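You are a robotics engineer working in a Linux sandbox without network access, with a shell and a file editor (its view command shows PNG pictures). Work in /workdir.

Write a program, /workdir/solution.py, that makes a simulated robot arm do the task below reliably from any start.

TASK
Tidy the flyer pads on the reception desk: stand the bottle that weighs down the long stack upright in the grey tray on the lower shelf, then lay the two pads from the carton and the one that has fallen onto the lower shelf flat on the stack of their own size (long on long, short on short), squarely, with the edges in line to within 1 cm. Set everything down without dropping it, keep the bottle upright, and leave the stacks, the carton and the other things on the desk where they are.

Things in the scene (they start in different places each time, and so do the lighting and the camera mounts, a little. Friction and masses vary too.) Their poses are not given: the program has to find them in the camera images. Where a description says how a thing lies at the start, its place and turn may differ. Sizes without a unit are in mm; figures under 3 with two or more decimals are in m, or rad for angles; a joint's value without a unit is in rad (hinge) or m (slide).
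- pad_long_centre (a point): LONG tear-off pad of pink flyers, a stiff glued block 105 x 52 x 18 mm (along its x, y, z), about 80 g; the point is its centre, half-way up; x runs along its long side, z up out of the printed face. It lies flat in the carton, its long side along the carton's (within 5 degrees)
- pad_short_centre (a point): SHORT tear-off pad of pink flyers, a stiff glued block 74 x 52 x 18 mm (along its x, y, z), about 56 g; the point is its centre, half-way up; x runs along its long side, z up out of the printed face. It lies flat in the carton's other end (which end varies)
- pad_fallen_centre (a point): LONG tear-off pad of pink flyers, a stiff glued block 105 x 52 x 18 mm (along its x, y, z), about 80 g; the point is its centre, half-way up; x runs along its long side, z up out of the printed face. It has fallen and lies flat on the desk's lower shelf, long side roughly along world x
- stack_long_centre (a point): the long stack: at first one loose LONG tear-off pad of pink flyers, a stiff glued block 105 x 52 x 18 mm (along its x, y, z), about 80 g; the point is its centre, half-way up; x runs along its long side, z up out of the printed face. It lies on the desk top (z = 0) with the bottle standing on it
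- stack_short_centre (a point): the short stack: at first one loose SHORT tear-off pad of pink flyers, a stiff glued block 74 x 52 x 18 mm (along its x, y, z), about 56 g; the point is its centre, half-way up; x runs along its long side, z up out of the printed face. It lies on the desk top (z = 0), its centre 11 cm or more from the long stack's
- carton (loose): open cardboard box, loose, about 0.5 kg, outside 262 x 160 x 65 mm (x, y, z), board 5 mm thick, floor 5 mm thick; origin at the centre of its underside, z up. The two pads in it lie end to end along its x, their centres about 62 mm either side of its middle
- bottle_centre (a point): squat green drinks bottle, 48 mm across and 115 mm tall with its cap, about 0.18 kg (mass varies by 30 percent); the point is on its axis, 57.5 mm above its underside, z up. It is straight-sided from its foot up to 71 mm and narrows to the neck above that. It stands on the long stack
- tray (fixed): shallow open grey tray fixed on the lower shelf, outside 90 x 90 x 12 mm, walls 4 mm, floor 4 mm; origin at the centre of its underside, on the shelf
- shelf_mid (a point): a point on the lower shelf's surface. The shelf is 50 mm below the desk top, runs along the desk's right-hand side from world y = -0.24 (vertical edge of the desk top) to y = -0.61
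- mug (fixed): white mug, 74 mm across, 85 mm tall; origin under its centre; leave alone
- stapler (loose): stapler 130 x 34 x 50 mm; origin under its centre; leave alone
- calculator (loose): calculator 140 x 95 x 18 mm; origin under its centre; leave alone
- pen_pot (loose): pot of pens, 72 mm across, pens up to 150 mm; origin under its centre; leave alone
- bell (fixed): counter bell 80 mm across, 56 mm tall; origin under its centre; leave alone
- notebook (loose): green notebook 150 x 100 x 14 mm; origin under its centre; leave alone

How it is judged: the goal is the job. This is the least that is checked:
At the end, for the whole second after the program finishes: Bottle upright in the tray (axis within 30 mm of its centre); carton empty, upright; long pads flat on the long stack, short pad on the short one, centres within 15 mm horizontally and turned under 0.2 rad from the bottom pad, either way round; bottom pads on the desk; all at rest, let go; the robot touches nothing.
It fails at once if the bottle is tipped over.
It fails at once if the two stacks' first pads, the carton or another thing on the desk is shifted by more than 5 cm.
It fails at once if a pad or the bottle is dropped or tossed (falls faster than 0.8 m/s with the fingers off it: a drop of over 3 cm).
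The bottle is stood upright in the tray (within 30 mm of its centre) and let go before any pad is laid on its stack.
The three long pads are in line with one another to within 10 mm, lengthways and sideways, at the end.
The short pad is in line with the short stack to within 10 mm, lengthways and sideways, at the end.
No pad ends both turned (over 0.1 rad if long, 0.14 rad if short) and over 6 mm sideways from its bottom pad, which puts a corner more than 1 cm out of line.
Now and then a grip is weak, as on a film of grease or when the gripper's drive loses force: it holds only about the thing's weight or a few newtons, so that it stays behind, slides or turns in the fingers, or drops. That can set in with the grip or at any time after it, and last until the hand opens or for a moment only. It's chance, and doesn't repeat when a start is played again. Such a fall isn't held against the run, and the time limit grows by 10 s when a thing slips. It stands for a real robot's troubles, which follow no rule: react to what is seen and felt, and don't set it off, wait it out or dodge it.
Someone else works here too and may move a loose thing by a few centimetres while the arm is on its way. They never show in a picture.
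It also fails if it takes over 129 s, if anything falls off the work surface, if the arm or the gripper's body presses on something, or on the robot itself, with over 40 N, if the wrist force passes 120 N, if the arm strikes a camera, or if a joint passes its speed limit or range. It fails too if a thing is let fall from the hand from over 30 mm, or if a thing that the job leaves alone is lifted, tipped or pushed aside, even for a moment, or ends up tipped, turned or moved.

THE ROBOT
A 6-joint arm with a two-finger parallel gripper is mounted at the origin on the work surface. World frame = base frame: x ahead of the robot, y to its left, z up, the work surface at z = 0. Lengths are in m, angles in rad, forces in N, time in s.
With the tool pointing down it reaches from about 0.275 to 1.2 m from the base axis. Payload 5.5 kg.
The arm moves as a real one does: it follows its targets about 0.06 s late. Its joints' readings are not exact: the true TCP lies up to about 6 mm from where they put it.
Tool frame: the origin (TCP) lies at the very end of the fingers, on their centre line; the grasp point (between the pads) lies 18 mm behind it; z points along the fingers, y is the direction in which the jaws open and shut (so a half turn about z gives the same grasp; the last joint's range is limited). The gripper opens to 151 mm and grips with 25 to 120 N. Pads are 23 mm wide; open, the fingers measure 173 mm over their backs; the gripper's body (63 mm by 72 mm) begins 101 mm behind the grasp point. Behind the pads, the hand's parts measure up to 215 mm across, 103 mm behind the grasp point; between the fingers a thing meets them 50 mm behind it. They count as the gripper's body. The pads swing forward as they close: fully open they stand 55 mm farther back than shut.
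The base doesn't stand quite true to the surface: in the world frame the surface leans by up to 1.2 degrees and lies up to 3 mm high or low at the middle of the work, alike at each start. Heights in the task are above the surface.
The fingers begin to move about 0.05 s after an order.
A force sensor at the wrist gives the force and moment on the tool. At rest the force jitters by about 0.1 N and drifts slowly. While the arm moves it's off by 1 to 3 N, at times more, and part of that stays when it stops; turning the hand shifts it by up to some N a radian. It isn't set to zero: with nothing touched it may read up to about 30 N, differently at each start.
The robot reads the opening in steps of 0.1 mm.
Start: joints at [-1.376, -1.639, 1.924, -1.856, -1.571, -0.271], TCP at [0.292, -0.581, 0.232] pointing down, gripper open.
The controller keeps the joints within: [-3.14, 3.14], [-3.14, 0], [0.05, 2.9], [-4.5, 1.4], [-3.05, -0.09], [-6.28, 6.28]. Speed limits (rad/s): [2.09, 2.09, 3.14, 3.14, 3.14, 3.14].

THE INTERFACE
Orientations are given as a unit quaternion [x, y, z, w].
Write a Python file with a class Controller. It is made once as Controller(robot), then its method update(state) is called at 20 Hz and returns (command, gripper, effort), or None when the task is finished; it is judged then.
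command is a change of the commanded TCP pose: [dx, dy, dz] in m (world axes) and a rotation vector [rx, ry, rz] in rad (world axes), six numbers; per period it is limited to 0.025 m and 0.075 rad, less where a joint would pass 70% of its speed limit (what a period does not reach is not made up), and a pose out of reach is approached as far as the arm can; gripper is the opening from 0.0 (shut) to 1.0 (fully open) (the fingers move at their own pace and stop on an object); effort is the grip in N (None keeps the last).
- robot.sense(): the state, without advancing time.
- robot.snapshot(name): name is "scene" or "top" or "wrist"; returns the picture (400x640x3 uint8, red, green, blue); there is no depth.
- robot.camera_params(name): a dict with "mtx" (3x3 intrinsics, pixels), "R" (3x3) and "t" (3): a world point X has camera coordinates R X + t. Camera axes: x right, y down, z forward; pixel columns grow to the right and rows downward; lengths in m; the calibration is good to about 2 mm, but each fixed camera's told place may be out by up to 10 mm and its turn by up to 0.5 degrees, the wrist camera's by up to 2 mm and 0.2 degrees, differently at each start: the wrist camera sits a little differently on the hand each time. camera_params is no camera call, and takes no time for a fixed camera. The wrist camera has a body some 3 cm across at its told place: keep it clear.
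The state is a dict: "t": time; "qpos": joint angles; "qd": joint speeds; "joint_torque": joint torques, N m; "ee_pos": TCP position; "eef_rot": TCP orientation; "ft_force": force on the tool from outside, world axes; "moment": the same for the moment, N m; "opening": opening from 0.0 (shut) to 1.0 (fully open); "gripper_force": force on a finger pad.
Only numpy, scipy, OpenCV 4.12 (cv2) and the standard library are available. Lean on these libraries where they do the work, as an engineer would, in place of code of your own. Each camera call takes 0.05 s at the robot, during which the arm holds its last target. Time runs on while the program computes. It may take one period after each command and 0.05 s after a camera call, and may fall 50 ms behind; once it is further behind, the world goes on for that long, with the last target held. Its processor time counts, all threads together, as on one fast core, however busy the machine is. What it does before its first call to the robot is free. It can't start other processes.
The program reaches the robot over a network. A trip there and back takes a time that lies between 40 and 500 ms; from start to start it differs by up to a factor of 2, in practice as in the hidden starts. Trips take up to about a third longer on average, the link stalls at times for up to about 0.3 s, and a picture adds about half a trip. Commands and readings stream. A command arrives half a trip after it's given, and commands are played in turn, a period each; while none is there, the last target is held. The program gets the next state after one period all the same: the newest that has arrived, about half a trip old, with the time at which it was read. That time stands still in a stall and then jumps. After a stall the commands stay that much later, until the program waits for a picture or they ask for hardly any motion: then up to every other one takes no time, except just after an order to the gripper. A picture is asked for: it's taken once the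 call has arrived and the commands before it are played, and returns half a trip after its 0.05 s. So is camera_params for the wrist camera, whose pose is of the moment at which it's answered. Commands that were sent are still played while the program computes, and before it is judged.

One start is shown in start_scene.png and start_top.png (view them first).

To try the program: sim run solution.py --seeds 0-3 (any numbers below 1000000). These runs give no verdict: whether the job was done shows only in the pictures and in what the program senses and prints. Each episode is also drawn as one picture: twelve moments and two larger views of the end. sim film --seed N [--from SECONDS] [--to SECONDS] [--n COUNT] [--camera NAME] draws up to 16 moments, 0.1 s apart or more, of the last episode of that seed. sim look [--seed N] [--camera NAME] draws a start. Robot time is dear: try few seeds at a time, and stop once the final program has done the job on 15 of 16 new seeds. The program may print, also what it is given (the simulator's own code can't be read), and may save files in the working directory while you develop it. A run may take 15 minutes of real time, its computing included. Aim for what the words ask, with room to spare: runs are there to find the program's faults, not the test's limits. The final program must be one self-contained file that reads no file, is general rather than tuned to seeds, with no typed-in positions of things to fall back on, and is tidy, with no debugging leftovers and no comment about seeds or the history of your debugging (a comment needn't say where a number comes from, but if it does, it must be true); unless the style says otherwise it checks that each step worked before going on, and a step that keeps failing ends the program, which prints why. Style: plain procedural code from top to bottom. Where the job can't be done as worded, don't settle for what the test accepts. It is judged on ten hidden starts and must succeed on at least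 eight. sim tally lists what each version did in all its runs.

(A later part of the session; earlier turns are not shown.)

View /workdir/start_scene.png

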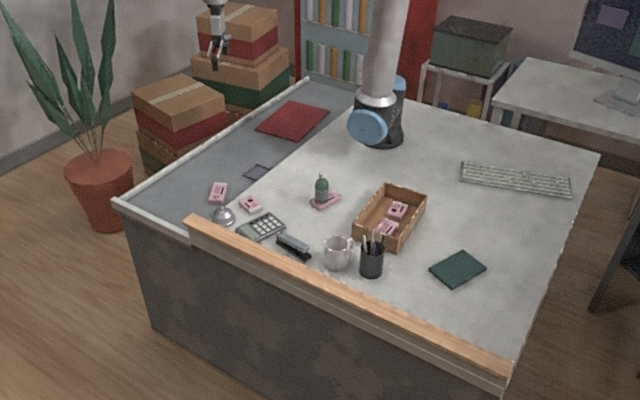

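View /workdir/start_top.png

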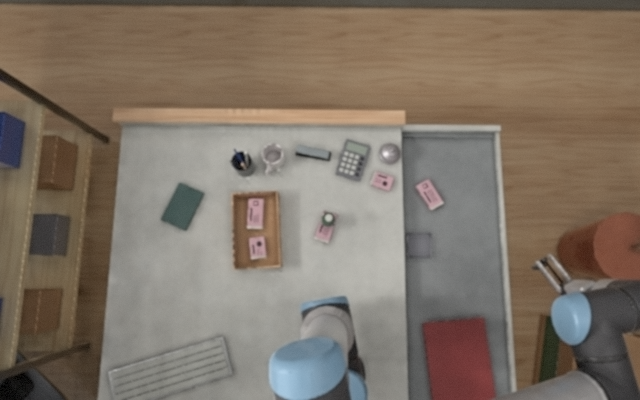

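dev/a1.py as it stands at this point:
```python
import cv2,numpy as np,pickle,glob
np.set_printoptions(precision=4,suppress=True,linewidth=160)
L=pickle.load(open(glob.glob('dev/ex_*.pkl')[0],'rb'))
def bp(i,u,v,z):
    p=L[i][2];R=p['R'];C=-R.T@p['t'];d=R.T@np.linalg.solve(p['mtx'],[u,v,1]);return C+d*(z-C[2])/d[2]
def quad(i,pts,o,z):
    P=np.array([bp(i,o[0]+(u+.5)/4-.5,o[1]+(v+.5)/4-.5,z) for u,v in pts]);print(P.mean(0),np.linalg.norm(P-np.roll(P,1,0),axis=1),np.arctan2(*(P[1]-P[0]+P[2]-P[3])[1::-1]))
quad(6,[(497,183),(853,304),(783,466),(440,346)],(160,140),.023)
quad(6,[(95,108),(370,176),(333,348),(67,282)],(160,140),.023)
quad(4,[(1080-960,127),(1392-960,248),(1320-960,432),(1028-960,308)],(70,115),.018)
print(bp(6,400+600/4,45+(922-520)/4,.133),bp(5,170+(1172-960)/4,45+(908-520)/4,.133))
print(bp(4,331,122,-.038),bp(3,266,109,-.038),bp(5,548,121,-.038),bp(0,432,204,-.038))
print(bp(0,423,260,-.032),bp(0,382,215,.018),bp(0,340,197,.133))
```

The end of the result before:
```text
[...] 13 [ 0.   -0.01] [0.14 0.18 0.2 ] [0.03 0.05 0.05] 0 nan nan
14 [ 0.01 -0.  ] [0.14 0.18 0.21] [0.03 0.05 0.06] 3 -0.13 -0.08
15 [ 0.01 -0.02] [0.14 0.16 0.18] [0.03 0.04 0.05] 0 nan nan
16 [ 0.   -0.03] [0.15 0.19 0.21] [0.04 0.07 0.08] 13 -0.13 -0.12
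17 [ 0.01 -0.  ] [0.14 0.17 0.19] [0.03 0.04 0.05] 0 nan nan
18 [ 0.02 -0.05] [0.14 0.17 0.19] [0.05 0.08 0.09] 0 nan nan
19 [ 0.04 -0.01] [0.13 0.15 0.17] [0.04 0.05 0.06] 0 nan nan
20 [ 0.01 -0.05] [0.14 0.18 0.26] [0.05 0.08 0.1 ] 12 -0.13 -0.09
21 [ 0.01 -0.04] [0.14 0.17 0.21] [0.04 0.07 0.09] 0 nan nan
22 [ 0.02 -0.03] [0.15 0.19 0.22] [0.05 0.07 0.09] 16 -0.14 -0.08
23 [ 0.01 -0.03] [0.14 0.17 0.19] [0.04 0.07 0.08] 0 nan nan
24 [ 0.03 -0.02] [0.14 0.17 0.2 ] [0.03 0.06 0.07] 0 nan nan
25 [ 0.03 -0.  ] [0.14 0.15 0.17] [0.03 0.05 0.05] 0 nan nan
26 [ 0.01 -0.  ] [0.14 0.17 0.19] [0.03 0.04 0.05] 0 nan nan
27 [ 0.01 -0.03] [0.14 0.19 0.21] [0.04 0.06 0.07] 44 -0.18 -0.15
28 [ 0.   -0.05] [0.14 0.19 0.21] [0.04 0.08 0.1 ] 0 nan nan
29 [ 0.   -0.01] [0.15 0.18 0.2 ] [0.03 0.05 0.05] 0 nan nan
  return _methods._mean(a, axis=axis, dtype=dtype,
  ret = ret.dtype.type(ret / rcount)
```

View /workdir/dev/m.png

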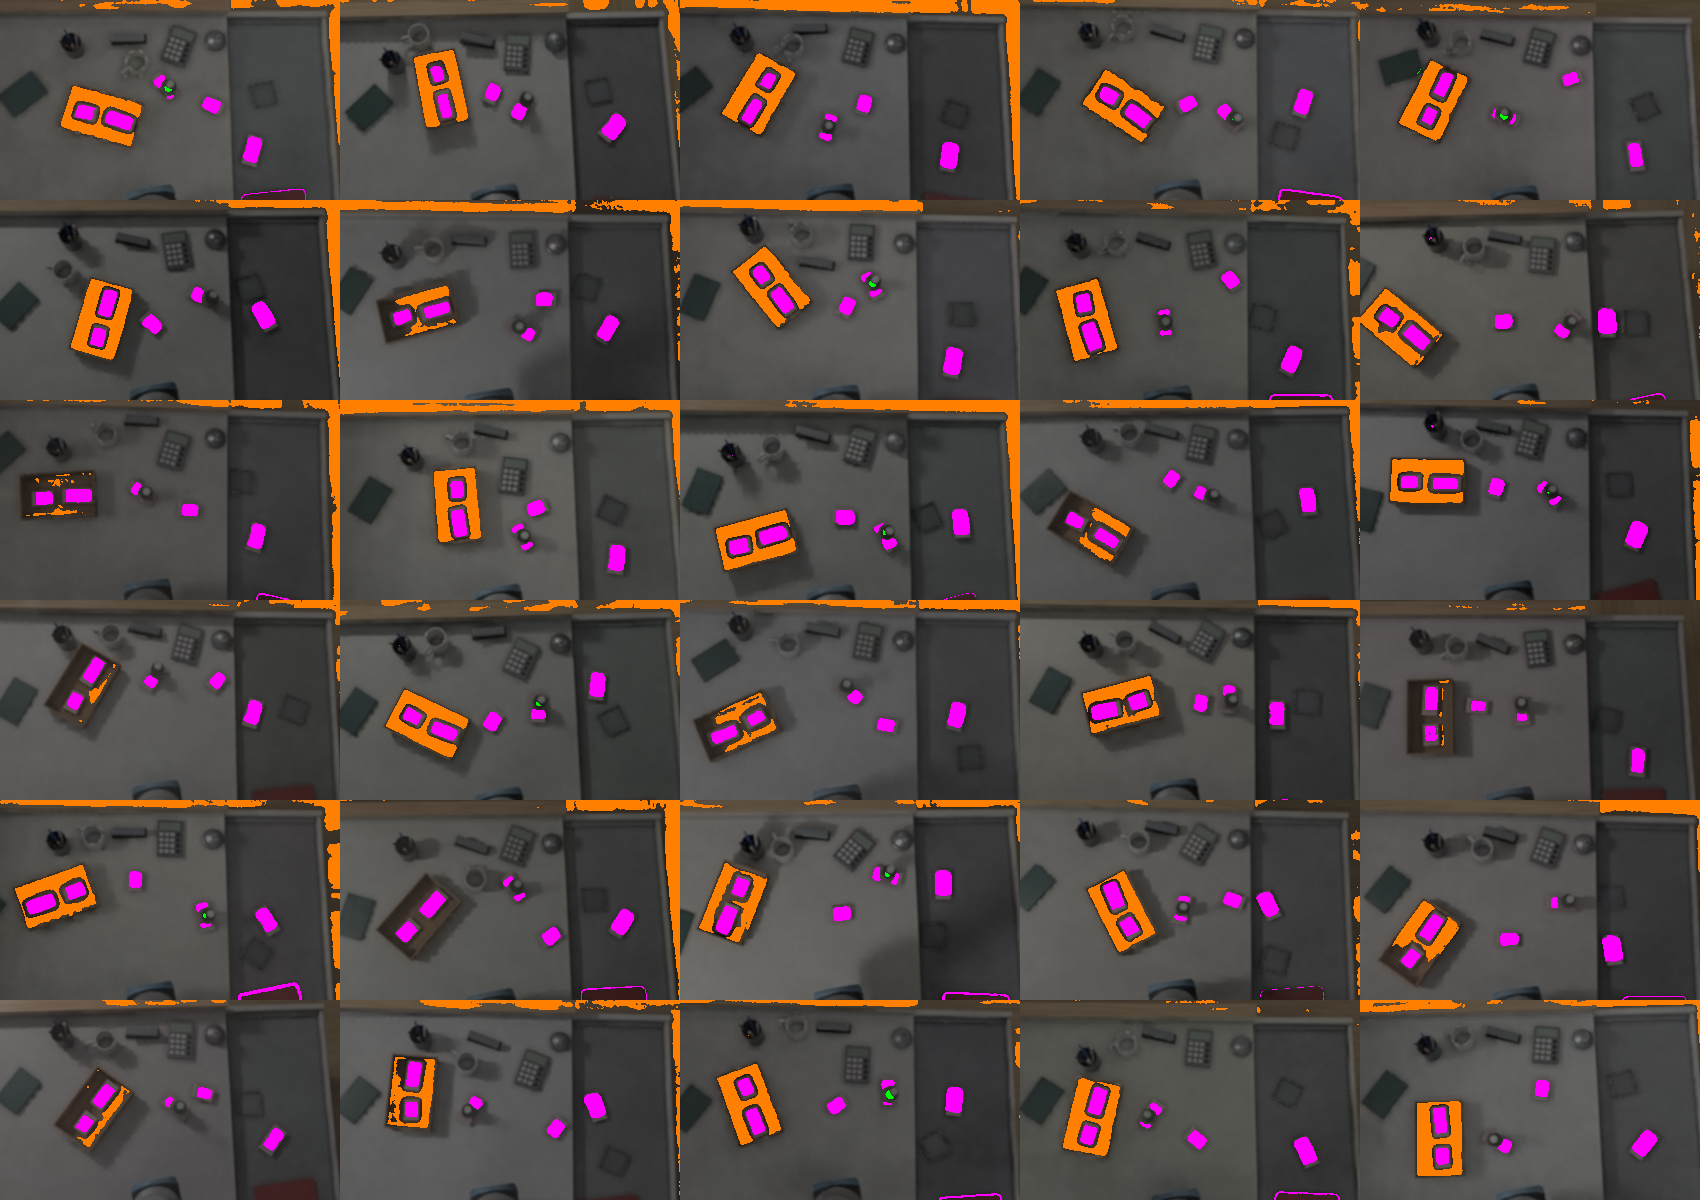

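```bash
cd /workdir; cat > dev/a4.py <<'E'
import cv2,numpy as np,pickle,glob
np.set_printoptions(precision=2,suppress=True,linewidth=160)
L=pickle.load(open('dev/e2.pkl','rb'))
def pr(im,n,u,v):
    c=im[v-1:v+2,u-1:u+2].reshape(-1,3).mean(0);print(n,c,np.log(c[[0,2]]/c[1]))
im=L[4][1]
for a in (('pink',325,150),('carton',260,180),('rim',330,100),('desk',500,100),('green',20,15),('link',200,300),('ink',349,190)):pr(im,*a)
im=L[11][1]
for a in (('green',330,205),('green',305,228),('label',332,175),('cap',335,265),('desk',500,200),('pink',260,170)):pr(im,*a)
im=cv2.imread('dev/top/21.png')[...,::-1]
for a in (('carton',170+72,110+130),('desk',300,280),('pink',170+282,110+122)):pr(im,*a)
z=lambda a:cv2.resize(np.clip(a[:,:,::-1]*1.8,0,255).astype(np.uint8),None,fx=4,fy=4,interpolation=cv2.INTER_CUBIC)
cv2.imwrite('dev/m2.png',np.vstack([z(L[i][1][195:330,160:520]) for i in (6,8)]))
E
python3 dev/a4.py
```

View /workdir/dev/m2.png

```text
pink [163.56 129.   132.56] [0.24 0.03]
carton [133.89 102.33  75.89] [ 0.27 -0.3 ]
rim [126.67 119.22 100.67] [ 0.06 -0.17]
desk [145.   143.89 136.  ] [ 0.01 -0.06]
green [67.   92.89 70.78] [-0.33 -0.27]
link [129.33 125.11 118.22] [ 0.03 -0.06]
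ink [64.33 60.89 60.56] [ 0.06 -0.01]
green [53.78 69.44 55.11] [-0.26 -0.23]
green [59.67 81.22 61.56] [-0.31 -0.28]
label [96.22 96.22 92.22] [ 0.   -0.04]
cap [144.56 144.11 139.56] [ 0.   -0.03]
desk [151.   149.67 141.56] [ 0.01 -0.06]
pink [152.78 124.   128.44] [0.21 0.04]
carton [151.44 124.78 128.56] [0.19 0.03]
desk [173.   172.11 165.44] [ 0.01 -0.04]
pink [136.33 109.33 115.22] [0.22 0.05]
```

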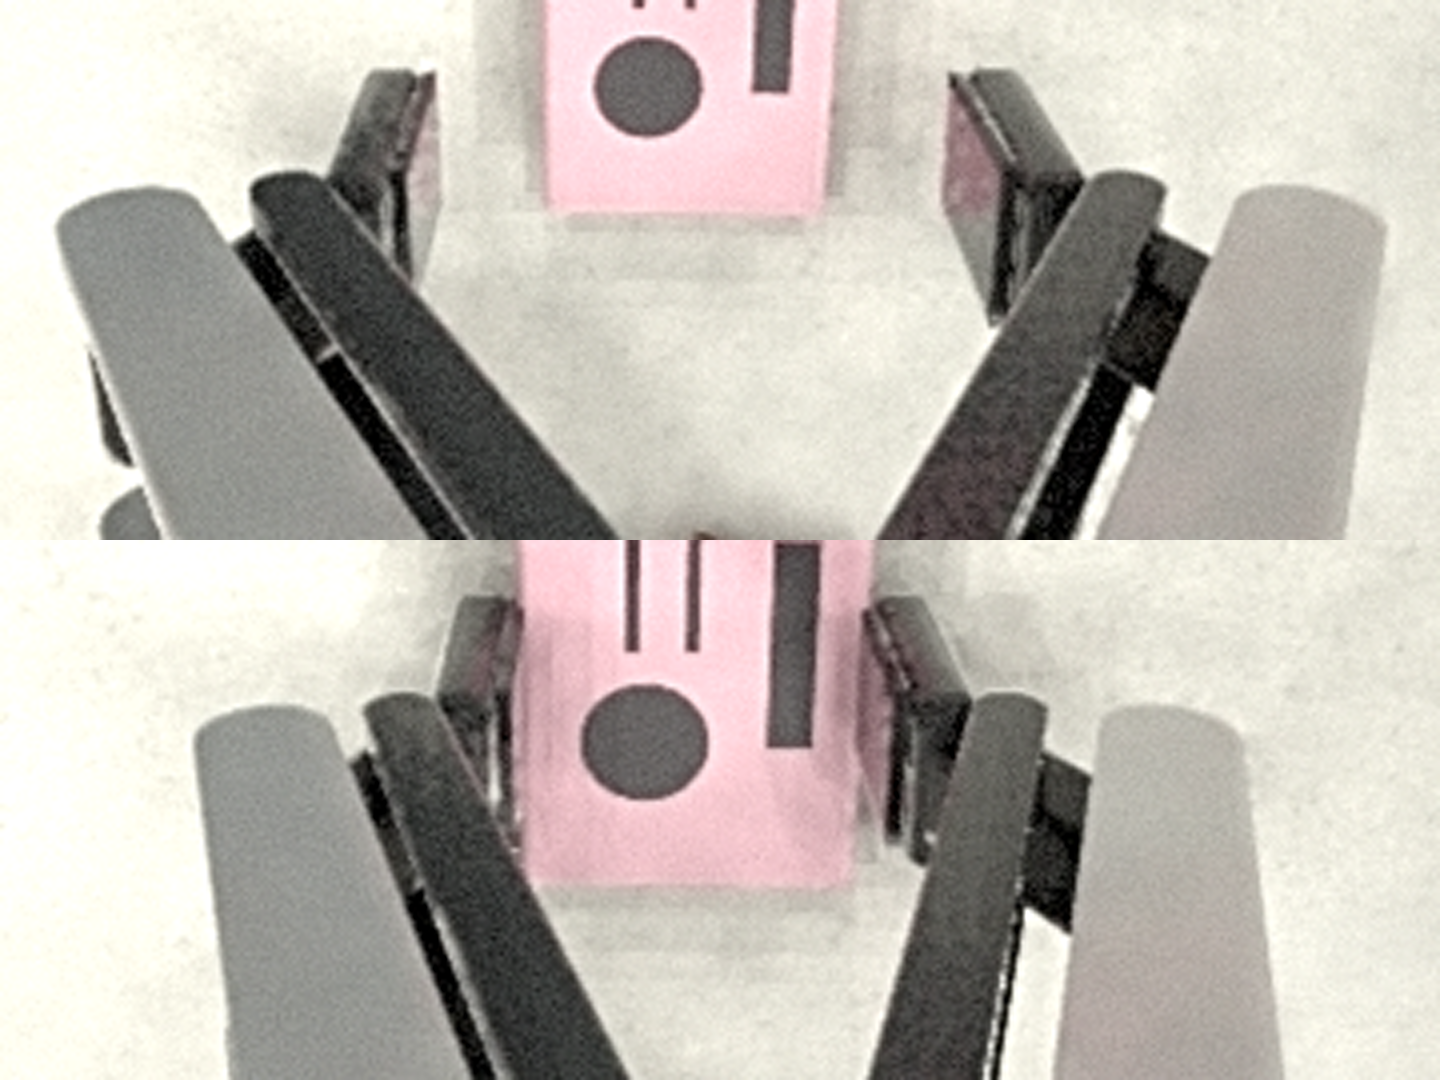

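```bash
cd /workdir; cat > dev/part1.py <<'E'
"""Tidy the flyer pads: bottle into the tray, then each loose pad onto the stack of its size.

The top camera gives a rough plan of the desk. Every grasp and every placing is measured with the
wrist camera, so that the errors of the joints and of the camera's mount mostly cancel. The job is
a generator that yields one command per period; it starts at tidy_desk(), near the end of the file.
Lengths are in metres. A pad's pose is that of the centre of its printed face, a bottle's that of
the centre of its foot.
"""
from itertools import product
from types import SimpleNamespace as Record

import cv2
import numpy as np
from scipy.ndimage import map_coordinates
from scipy.optimize import least_squares, minimize
from scipy.spatial.transform import Rotation

cv2.setNumThreads(1)

# The things.
PAD_LENGTH = {"long": 0.105, "short": 0.074}
PAD_WIDTH, PAD_HEIGHT = 0.052, 0.018
CARTON_SIZE, CARTON_BOARD = (0.262, 0.160, 0.065), 0.005
TRAY_SIDE, TRAY_HEIGHT, TRAY_BOARD = 0.090, 0.012, 0.004
SHELF_Z, SHELF_Y = -0.050, (-0.61, -0.24)
BOTTLE_RADIUS, BOTTLE_HEIGHT = 0.024, 0.115
# The bottle's outline above its label, and its cap's, as (height, radius).
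BOTTLE_GREEN = ((0.050, 0.024), (0.071, 0.024), (0.100, 0.010))
BOTTLE_CAP = ((0.101, 0.011), (0.115, 0.011))
# The print on the pads in mm, x towards the glued end: bars (x0, x1, y0, y1) and discs (x, y, r).
PRINT_BARS = {
    "long": ((-16.8, 33.2, 10, 12), (-16.8, 33.2, 3, 5), (-16.8, 33.2, -4, -2),
             (-19.5, 27.5, -18.5, -11.5), (-45.3, -27.7, 5.8, 8.8), (-45.3, -27.7, -8.8, -5.8),
             (-45.3, -42.3, -8.8, 8.8), (-30.7, -27.7, -8.8, 8.8)),
    "short": ((3, 25, 8, 10), (3, 25, -1, 1), (-13, 20.5, -18.5, -11.5)),
}
PRINT_DISCS = {"long": (), "short": ((-12, 7.4, 9.8),)}

# The hand. Each finger swings on a link; its parts are given as (from, to) behind the fingertip,
# thickness outside the gripping face and half width.
FULL_OPENING, FINGER_LINK = 0.151, 0.080
FINGER_PARTS = ((0.0, 0.040, 0.011, 0.012), (0.040, 0.060, 0.019, 0.013), (0.060, 0.120, 0.032, 0.021))

UP = np.array([0.0, 0.0, 1.0])
POINT_DOWN = Rotation.from_euler("x", np.pi)


class JobFailed(Exception):
    """A step could not be done; the message says why."""


# ---------------------------------------------------------------- geometry

def about_z(angle):
    return Rotation.from_euler("z", angle)


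def yaw_of(rot):
    x, y, _ = rot.apply([1, 0, 0])
    return np.arctan2(y, x)


def tilt_of(rot):
    """Angle between a frame's z axis and the vertical."""
    return np.arccos(min(1.0, abs(rot.apply(UP)[2])))


def pose(pos, rot=Rotation.identity()):
    return Record(pos=np.array(pos, float), rot=rot)


def compose(a, b):
    return pose(a.pos + a.rot.apply(b.pos), a.rot * b.rot)


def inverse(a):
    return pose(-a.rot.inv().apply(a.pos), a.rot.inv())


def flat_distance(a, b):
    return np.linalg.norm(a[:2] - b[:2])


def box_corners(frame, xs, ys, zs):
    return frame.pos + frame.rot.apply(list(product(xs, ys, zs)))


def pad_corners(kind, face):
    x, y = PAD_LENGTH[kind] / 2, PAD_WIDTH / 2
    return box_corners(face, (-x, x), (-y, y), (-PAD_HEIGHT, 0))


def bottle_outline(foot):
    """Points whose convex hull is the bottle."""
    angles = np.linspace(0, 2 * np.pi, 16, endpoint=False)
    rings = ((0, BOTTLE_RADIUS),) + BOTTLE_GREEN + BOTTLE_CAP
    return foot.pos + foot.rot.apply([(r * np.cos(a), r * np.sin(a), z) for z, r in rings for a in angles])


def tip_setback(opening):
    """How far the fingertips stand behind the TCP."""
    return FINGER_LINK - np.sqrt(FINGER_LINK ** 2 - (opening / 2) ** 2)


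# ---------------------------------------------------------------- pictures

def make_view(image, mtx, camera):
    """A picture with its camera's pose, its brightness and its colours against the grey of the desk."""
    smooth = np.log(cv2.GaussianBlur(image.astype(np.float32), (0, 0), 0.8) + 4)
    red, blue = smooth[..., 0] - smooth[..., 1], smooth[..., 2] - smooth[..., 1]
    grey = np.hypot(red, blue) < 0.15
    red, blue = red - np.median(red[grey][::7]), blue - np.median(blue[grey][::7])
    return Record(mtx=mtx, camera=camera, to_camera=camera.rot.inv().as_matrix(), red=red, blue=blue,
                  light=np.log(cv2.cvtColor(image, cv2.COLOR_RGB2GRAY).astype(np.float32) + 4),
                  pink=(red > 0.09) & (red < 0.5) & (blue > -0.02),
                  brown=(red > 0.08) & (blue < -0.09),
                  free=np.ones(red.shape, bool))


def project(view, points):
    pixels = (points - view.camera.pos) @ (view.mtx @ view.to_camera).T
    return pixels[..., :2] / pixels[..., 2:]


def rays(view, pixels):
    return np.c_[pixels, np.ones(len(pixels))] @ np.linalg.inv(view.mtx @ view.to_camera).T


def on_level(view, pixel, z):
    """The point at height z that a pixel shows."""
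    ray = rays(view, [pixel])[0]
    return view.camera.pos + ray * (z - view.camera.pos[2]) / ray[2]


def silhouette(view, points, grow=0):
    """Mask of the convex hull of some points, grown by so many pixels."""
    hull = cv2.convexHull(np.round(project(view, points) * 16).astype(np.int32))
    mask = cv2.fillConvexPoly(np.zeros(view.free.shape, np.uint8), hull, 1, shift=4)
    if grow:
        cv2.polylines(mask, [hull], True, 1, 2 * grow, shift=4)
    return mask > 0


def hand_mask(view, tool, opening):
    """Where the hand is in the wrist picture."""
    back = tip_setback(opening)
    mask = silhouette(view, box_corners(tool, (-0.032, 0.032), (-0.036, 0.036), (-0.16, -0.123)), 2)
    for side in (-1, 1):
        face = opening / 2
        finger = box_corners(tool, (-0.012, 0.012), (side * face, side * (face + 0.011)), (-back - 0.04, -back))
        joints = [box_corners(tool, (-width, width), (side * (face + inner), side * (face + outer)), [-back - z])
                  for width, inner, outer, z in ((0.013, 0.005, 0.019, 0.043), (0.021, 0.012, 0.032, 0.065))]
        root = box_corners(tool, (-0.018, 0.018), (side * 0.009, side * 0.042), [-0.123])
        mask |= silhouette(view, finger, 1) | silhouette(view, np.vstack(joints + [root]), 2)
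    return mask


def rectify(view, layer, frame, half_size, step):
    """Resample a picture layer on the xy plane of a frame: x along the columns, y along the rows."""
    nx, ny = np.round(np.broadcast_to(half_size, 2) / step).astype(int)
    axes = frame.rot.as_matrix()[:, :2] * step
    corner = frame.pos - axes @ [nx, ny] - view.camera.pos
    warp = view.mtx @ view.to_camera @ np.c_[axes, corner]
    return cv2.warpPerspective(layer, warp, (2 * nx + 1, 2 * ny + 1),
                               flags=cv2.INTER_LINEAR | cv2.WARP_INVERSE_MAP)


def weighted_blur(values, weight, sigma):
    return cv2.GaussianBlur(values * weight, (0, 0), sigma) / (cv2.GaussianBlur(weight, (0, 0), sigma) + 1e-4)


def blobs(mask, least_area):
    """(centre pixel, area, mask) of each large enough patch, the largest first."""
    count, labels, stats, centres = cv2.connectedComponentsWithStats(mask.astype(np.uint8))
    order = sorted(range(1, count), key=lambda i: -stats[i, cv2.CC_STAT_AREA])
    return [(centres[i], stats[i, cv2.CC_STAT_AREA], labels == i)
            for i in order if stats[i, cv2.CC_STAT_AREA] >= least_area]


# ---------------------------------------------------------------- finding pads

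def draw_print(kind):
    """The middle of a pad's face at 1 mm per pixel (paper 1, ink 0), and each pixel's place on the pad."""
    nx, ny, fine = int(PAD_LENGTH[kind] * 500) - 4, 23, 9
    x, y = np.meshgrid(*[(np.arange((2 * n + 1) * fine) + 0.5) / fine - n - 0.5 for n in (nx, ny)])
    paper = np.ones(x.shape, np.float32)
    for x0, x1, y0, y1 in PRINT_BARS[kind]:
        paper[(x > x0) & (x < x1) & (y > y0) & (y < y1)] = 0
    for x0, y0, radius in PRINT_DISCS[kind]:
        paper[np.hypot(x - x0, y - y0) < radius] = 0
    x, y = np.meshgrid(np.arange(-nx, nx + 1), np.arange(-ny, ny + 1))
    return cv2.resize(paper, x.shape[::-1], interpolation=cv2.INTER_AREA), np.dstack([x, y, 0 * x]) / 1000


PRINTS = {kind: draw_print(kind) for kind in PAD_LENGTH}


def fit_pad(view, kind, guess, free):
    """Refine a pad's pose by matching its print. The result has a score and the share of the face seen."""
    paper, places = PRINTS[kind]
    face = pose(guess.pos, guess.rot)

    def shifted(change):
        return pose(face.pos + change[:3] / 1000, Rotation.from_rotvec(change[3:] / 50) * face.rot)

    def sample(layer, at):
        pixels = project(view, at.pos + places @ at.rot.as_matrix().T)
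        return map_coordinates(layer, [pixels[..., 1], pixels[..., 0]], order=1, output=float)

    def detail(values):
        values = (weighted_blur(values, weight, sigma) - weighted_blur(values, weight, 5)) * weight
        return values.ravel() / (np.linalg.norm(values) + 1e-9)

    def mismatch(change):
        return np.r_[detail(sample(view.light, shifted(change))) - wanted, stiffness * change]

    for sigma, stiffness in ((2.0, 0.004), (0.8, 0.001)):
        weight = (sample(free.view(np.uint8), face) > 0.99).astype(float)
        wanted = detail(paper.astype(float))
        result = least_squares(mismatch, np.zeros(6), method="lm", x_scale=1.0, ftol=1e-3, max_nfev=70)
        face = shifted(result.x)
    face.score, face.seen = 1 - np.sum(result.fun[:-6] ** 2) / 2, weight.mean()
    return face


def find_pads(view, kind, plane, radius, free, turns=np.radians(np.arange(0, 360, 5))):
    """The pads of one kind whose faces lie near a frame's xy plane, within some radius of its origin."""
    step = 0.002
    paper = cv2.GaussianBlur(PRINTS[kind][0], (0, 0), 1.5)[1::2, ::2]
    paper = paper - cv2.GaussianBlur(paper, (0, 0), 3.5)
    rows, columns = paper.shape
    half = radius + PAD_LENGTH[kind] / 2
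    weight = rectify(view, free.astype(np.float32), plane, half, step)
    pink = rectify(view, (view.pink & free).astype(np.float32), plane, half, step)
    light = rectify(view, cv2.GaussianBlur(view.light, (0, 0), 1.0), plane, half, step)
    weight *= cv2.morphologyEx(pink, cv2.MORPH_CLOSE, np.ones((11, 11))) > 0.5
    layers = np.dstack([(light - weighted_blur(light, weight, 3.5)) * weight, weight])
    middle = len(light) // 2
    peaks = []
    for turn in turns:
        spin = cv2.getRotationMatrix2D((middle, middle), np.degrees(turn), 1)
        light, cover = cv2.split(cv2.warpAffine(layers, spin, light.shape))
        match = cv2.matchTemplate(light, paper, cv2.TM_CCORR)
        energy, cover = [cv2.boxFilter(a, -1, (columns, rows), anchor=(0, 0), normalize=False)
                         [:match.shape[0], :match.shape[1]] for a in (light ** 2, cover)]
        match *= (cover > 0.3 * paper.size) / np.sqrt(np.maximum(energy, 1) * np.sum(paper ** 2))
        for row, column in np.argwhere((match > 0.35) & (match == cv2.dilate(match, np.ones((15, 15))))):
            offset = [(column + columns // 2 - middle) * step, (row + rows // 2 - middle) * step, 0]
            peaks.append((match[row, column], compose(plane, pose(about_z(turn).apply(offset), about_z(turn)))))
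    found, tried = [], []
    for _, guess in sorted(peaks, key=lambda peak: -peak[0]):
        if len(tried) == 5 or any(np.linalg.norm(guess.pos - face.pos) < 0.04 for face in found) or any(
                np.linalg.norm(guess.pos - old.pos) < 0.008 and (guess.rot * old.rot.inv()).magnitude() < 0.3
                for old in tried):
            continue
        tried.append(guess)
        face = fit_pad(view, kind, guess, free)
        if face.score > 0.85 and face.seen > 0.3:
            found.append(face)
    return found


# ---------------------------------------------------------------- finding the other things

def fit_bottle(view, guess, slack):
    """Fit the bottle to the edge of its green part.

    slack: how far its position (3 lengths) and its lean (1 angle) are expected to differ from the guess.
    """
    greenness = -view.red - 0.5 * view.blue
    patches = [(centre, patch) for centre, area, patch in blobs((greenness > 0.15) & view.free, 200)
               if area < 9000 and np.median(view.blue[patch]) < 0.4 * np.median(view.red[patch])]
    shoulder = guess.pos + guess.rot.apply([0, 0, BOTTLE_GREEN[1][0]])
    for centre, patch in sorted(patches, key=lambda item: np.linalg.norm(item[0] - project(view, shoulder))):
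        green = (greenness > np.median(greenness[patch]) / 2) & (cv2.dilate(patch.view(np.uint8), None) > 0)
        green = cv2.morphologyEx(green.view(np.uint8), cv2.MORPH_OPEN, np.ones((5, 5)))
        contours = cv2.findContours(green, cv2.RETR_LIST, cv2.CHAIN_APPROX_NONE)[0]
        edge = np.vstack([c[:, 0] for c in contours if len(c) > 25] + [np.zeros((0, 2), int)])
        edge = edge[cv2.erode(view.free.view(np.uint8), np.ones((5, 5)))[edge[:, 1], edge[:, 0]] > 0]
        if len(edge) < 40:
            continue
        sight = rays(view, edge)

        def placed(change):
            lean = Rotation.from_rotvec([change[3], change[4], 0])
            return pose(shoulder + change[:3] + lean.apply(guess.pos - shoulder), lean * guess.rot)

        def outside(foot, profile):
            heights, radii = np.transpose(profile)
            z = np.union1d(heights, np.linspace(heights[0], heights[-1], 12))
            eye, ray = foot.rot.inv().apply(view.camera.pos - foot.pos), foot.rot.inv().apply(sight)
            points = eye[:2] + (ray[:, :2] / ray[:, 2:])[:, None] * (z - eye[2])[:, None]
            return np.min(np.linalg.norm(points, axis=2) - np.interp(z, heights, radii), axis=1)

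        def misfit(change):
            foot = placed(change)
            distance = np.maximum(outside(foot, BOTTLE_GREEN), -outside(foot, BOTTLE_CAP))
            return np.r_[distance * 1000 + 0.3, 2 * change / np.r_[slack, slack[-1]]]

        start = np.r_[on_level(view, centre, shoulder[2]) - shoulder, 0, 0]
        result = least_squares(misfit, start, loss="soft_l1", x_scale=[1e-3] * 3 + [0.03] * 2, max_nfev=30)
        foot = placed(result.x)
        foot.misfit = np.percentile(np.abs(result.fun[:-5]), 80)
        if foot.misfit < 1.8:
            return foot
    return None


def find_tray(view, centre, half_size):
    """The tray's pose at the height of `centre`: the square on the shelf with an edge along each side."""
    step = 0.0015
    colour = (np.hypot(view.red, view.blue) > 0.13) | ~view.free
    usable = cv2.erode((~colour).astype(np.float32), np.ones((9, 9)))
    plane = pose(centre)
    light = rectify(view, cv2.GaussianBlur(view.light, (0, 0), 0.8), plane, half_size, step)
    usable = cv2.erode(rectify(view, usable, plane, half_size, step), None)
    slopes = np.dstack([cv2.Sobel(light, -1, 1, 0) * usable, cv2.Sobel(light, -1, 0, 1) * usable]) / 8
    middle, reach = len(light) // 2, round((TRAY_SIDE - TRAY_BOARD) / 2 / step)
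    best = Record(score=0)
    for turn in np.radians(np.arange(0, 90, 3)):
        spin = cv2.getRotationMatrix2D((middle, middle), np.degrees(turn), 1)
        turned = cv2.warpAffine(slopes, spin, light.shape)
        sides = []
        for axis, size in ((1, (1, 2 * reach - 8)), (0, (2 * reach - 8, 1))):
            across = turned @ spin[1 - axis, :2].astype(np.float32)
            line = np.minimum(np.abs(cv2.blur(across, size)), 0.08)
            line = cv2.GaussianBlur(line, (0, 0), 2)
            sides += [np.roll(line, reach, axis), np.roll(line, -reach, axis)]
        _, score, _, (column, row) = cv2.minMaxLoc(np.sqrt(np.sqrt(np.prod(sides, axis=0) + 1e-20)))
        if score > best.score:
            best = pose(centre + about_z(turn).apply([(column - middle) * step, (row - middle) * step, 0]),
                        about_z(turn))
            best.score = score
    return best if best.score > 0.008 else None


def fit_carton(view, guess):
    """The carton's pose: the one whose silhouette covers most brown and least grey."""
    vote = np.where(view.brown, 1, np.where(view.pink, 0, -1)) * view.free
    x, y, z = CARTON_SIZE

    def placed(change):
        return pose(guess.pos + [change[0] / 1000, change[1] / 1000, 0], about_z(change[2] / 100) * guess.rot)

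    def cost(change):
        corners = box_corners(placed(change), (-x / 2, x / 2), (-y / 2, y / 2), (0, z))
        return np.linalg.norm(change) * 5 - vote[silhouette(view, corners)].sum()

    simplex = np.vstack([np.zeros(3), 12 * np.eye(3)])
    return placed(minimize(cost, np.zeros(3), method="Nelder-Mead",
                           options=dict(initial_simplex=simplex, xatol=0.5, fatol=50, maxfev=120)).x)
E
cat > dev/t1.py <<'E'
import sys,pickle,time,glob;sys.path.insert(0,'dev')
from part1 import *
np.set_printoptions(precision=1,suppress=True,linewidth=160)
L=pickle.load(open('dev/e2.pkl','rb'))+pickle.load(open(glob.glob('dev/ex_*.pkl')[0],'rb'))
def V(i):
    n,im,p,st=L[i]
    v=make_view(im,p['mtx'],pose(-p['R'].T@p['t'],Rotation.from_matrix(p['R'].T)))
    v.tool=pose(st['ee_pos'],Rotation.from_quat(st['eef_rot']));v.im=im
    if n=='wrist': v.free=~hand_mask(v,v.tool,st['opening']*.151)
    return v
def show(f): return f"{f.pos*1000} {f.rot.as_euler('ZYX',degrees=True)} "+' '.join(f'{k}={getattr(f,k):.3f}' for k in('score','seen','misfit') if hasattr(f,k)) if f else None
if __name__=='__main__':
  for kind,c,idx in(('short',[.531,-.1715,.018],(0,1,5,6,7,8,9,10,11,14,20,21,22)),('long',[.4735,.1555,.023],(1,3,4,21,22)),('short',[.502,.273,.023],(1,3,22)),('long',[.6,-.0,.018],(1,2,10,11,21,22)),('long',[.377,-.322,-.032],(1,18,19)),('short',[.4735,.1555,.023],(4,)),('long',[.531,-.1715,.018],(6,))):
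    for i in idx:
        v=V(i);t=time.process_time();F=find_pads(v,kind,pose(c),.05,v.free);print(kind,i,[show(f) for f in F],round(time.process_time()-t,3))
  for i in(1,2,10,11,12,14,15,21,22):
    v=V(i);t=time.process_time()
    g=pose([.584,-.018,.018]) if i not in(12,14,15) else pose(v.tool.pos-[0,0,.054])
    print('bottle',i,show(fit_bottle(v,g,[.05,.05,.02,.005])),show(fit_bottle(v,g,[.05,.05,.002,.2])),time.process_time()-t)
  for i in(0,14,18,19,20,21):
    v=V(i);t=time.process_time();print('tray',i,show(find_tray(v,np.array([.56,-.38,-.038]),.2)),time.process_time()-t)
  for i in(1,3,4,21,22,16):
    v=V(i);t=time.process_time();print('carton',i,show(fit_carton(v,pose([.5,.2,0],about_z(1.25)))),time.process_time()-t)
  o=[]
  for i in(4,8,12,18):
    v=V(i);a=v.im[...,::-1].copy();cv2.drawContours(a,cv2.findContours(v.free.view(np.uint8),cv2.RETR_LIST,cv2.CHAIN_APPROX_NONE)[0],-1,(0,255,255));o.append(a)
  cv2.imwrite('dev/m.png',np.vstack([np.hstack(o[:2]),np.hstack(o[2:])]))
E
OMP_NUM_THREADS=1 OPENBLAS_NUM_THREADS=1 python3 dev/t1.py
```

View /workdir/dev/m.png

```text
short 0 ['[ 529.6 -169.4   15.1] [-115.     0.5   -0.5] score=0.990 seen=1.000'] 0.112
short 1 ['[ 523.7 -173.2    9.7] [-115.     0.2   -1.6] score=0.989 seen=0.947'] 0.103
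short 5 ['[ 530.8 -170.8   12.7] [-115.    -1.2    1.6] score=0.989 seen=1.000'] 0.09
short 6 ['[ 530.3 -171.4   14.5] [-114.9   -0.2    0.6] score=0.991 seen=1.000'] 0.106
short 7 ['[ 530.2 -171.3   14.5] [-115.2    0.7    0.2] score=0.987 seen=1.000'] 0.106
short 8 ['[ 531.8 -172.1   14.5] [-114.4    0.7    0.5] score=0.974 seen=0.982'] 0.126
short 9 ['[ 531.5 -171.7   39.8] [-114.4    0.8    0.4] score=0.974 seen=0.989'] 0.575
short 10 ['[ 527.  -171.8   11.4] [-114.4    0.3   -1.1] score=0.992 seen=1.000'] 0.091
short 11 ['[ 527.9 -171.9   13.8] [-114.2   -0.1   -0.3] score=0.991 seen=1.000'] 0.103
short 14 ['[ 531.3 -170.5   15.7] [-114.1   -0.    -0.4] score=0.992 seen=1.000'] 0.114
short 20 ['[ 529.5 -169.1   14. ] [-114.5   -0.4   -0.6] score=0.990 seen=1.000'] 0.098
short 21 ['[ 525.6 -171.7   10.6] [-115.     0.3   -1.4] score=0.989 seen=1.000'] 0.11
short 22 ['[ 522.5 -175.    10.2] [-115.     1.2   -1.7] score=0.989 seen=0.886'] 0.124
long 1 ['[472.1 160.4  17.9] [-108.5   -2.1   -2.1] score=0.979 seen=0.701'] 0.563
long 3 ['[476.  153.8  23.5] [-110.5   -0.4    1.4] score=0.991 seen=1.000'] 0.776
long 4 ['[475.8 153.7  23.6] [-110.4   -0.3    0.6] score=0.992 seen=1.000'] 0.616
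long 21 ['[477.  155.8  26.1] [-109.9   -0.1   -0.4] score=0.983 seen=1.000'] 0.751
long 22 ['[471.7 155.4  19.5] [-109.7   -1.2   -1.9] score=0.988 seen=1.000'] 0.742
short 1 ['[503.7 275.6  23.7] [-104.6    0.6   -0.6] score=0.985 seen=1.000'] 0.121
short 3 ['[505.6 272.6  22. ] [-104.8   -1.7    2.2] score=0.984 seen=0.635'] 0.148
short 22 ['[501.4 274.   21. ] [-104.1   -0.5   -0.9] score=0.985 seen=0.987'] 0.092
long 1 [] 1.433
long 2 [] 0.763
long 10 [] 1.067
long 11 [] 0.837
long 21 [] 0.894
long 22 [] 0.367
long 1 ['[ 364.7 -318.   -39. ] [162.1  -0.3  -0.7] score=0.939 seen=1.000'] 0.748
long 18 ['[ 378.9 -305.5  -48.8] [164.   -3.9  -3.2] score=0.956 seen=0.476'] 0.149
long 19 ['[ 370.7 -312.5  -41.8] [161.9  -2.1  -0.6] score=0.978 seen=0.445'] 0.663
short 4 [] 1.048
long 6 [] 0.601
bottle 1 [574.4 -17.6  -5.5] [0.  2.3 0.3] misfit=0.741 [573.9 -16.5  -1.1] [0.  3.6 1.1] misfit=0.798 0.07782164300000005
bottle 2 [585.3  -7.2  -8.1] [0.  0.  2.2] misfit=0.769 [584.9  -6.9  -3.3] [0.  0.5 3.5] misfit=0.787 0.0762428280000016
bottle 10 [577.6 -10.   -8.5] [0.  1.3 1.5] misfit=0.787 [577.3  -9.5  -3.7] [0.1 2.3 2.6] misfit=0.830 0.0741795819999993
bottle 11 [579.  -11.4   3.4] [0.  1.4 1.7] misfit=0.601 [578.5 -11.    5.2] [0.  2.1 2.4] misfit=0.531 0.07230304400000165
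bottle 12 [577.1 -11.2  16.5] [0.  1.3 1.4] misfit=0.672 [577.2 -11.4  22.9] [0.1 2.6 2.5] misfit=0.489 0.07440022500000154
bottle 14 [ 539.5 -365.6   17.3] [0.  2.6 0.1] misfit=0.914 [ 541.5 -364.4   34.8] [0.  5.9 0.5] misfit=0.554 0.0650914819999997
bottle 15 [ 539.2 -365.6  -43.1] [0.  2.7 0.1] misfit=0.935 [ 541.3 -364.3  -24.5] [0.  6.2 0.5] misfit=0.471 0.07084693700000244
bottle 21 [578.6  -8.9 -11.9] [0.  1.4 2.2] misfit=0.957 [578.2  -8.5  -5.6] [0.1 2.4 3.5] misfit=0.823 0.07910402099999914
bottle 22 [575.3 -35.3 -16.8] [-0.   0.5 -0.2] misfit=0.828 [574.2 -34.  -10.4] [-0.   2.3 -1.5] misfit=0.689 0.07565587899999926
tray 0 [ 582.5 -364.1  -38. ] [6. 0. 0.] score=0.059 0.0806837619999996
tray 14 [ 581.6 -370.2  -38. ] [6. 0. 0.] score=0.050 0.07516749900000264
tray 18 [ 576.3 -376.8  -38. ] [6. 0. 0.] score=0.074 0.08384726899999961
tray 19 [ 574.1 -373.2  -38. ] [9. 0. 0.] score=0.065 0.09510031399999974
tray 20 [ 580.8 -367.6  -38. ] [9. 0. 0.] score=0.060 0.07470021500000001
tray 21 [ 577.2 -357.1  -38. ] [6. 0. 0.] score=0.063 0.08752038000000084
carton 1 [488.8 213.7   0. ] [74.1  0.   0. ]  0.01995822700000005
carton 3 [492.1 214.6   0. ] [73.5  0.   0. ]  0.025121820999999045
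carton 4 [490.9 214.9   0. ] [74.2  0.   0. ]  0.034906959000000626
carton 21 [490.5 217.3   0. ] [74.1  0.   0. ]  0.026642881999997314
carton 22 [487.3 215.4   0. ] [73.8  0.   0. ]  0.024102830000000353
carton 16 [498.7 214.2   0. ] [74.2  0.   0. ]  0.02336267499999778
```

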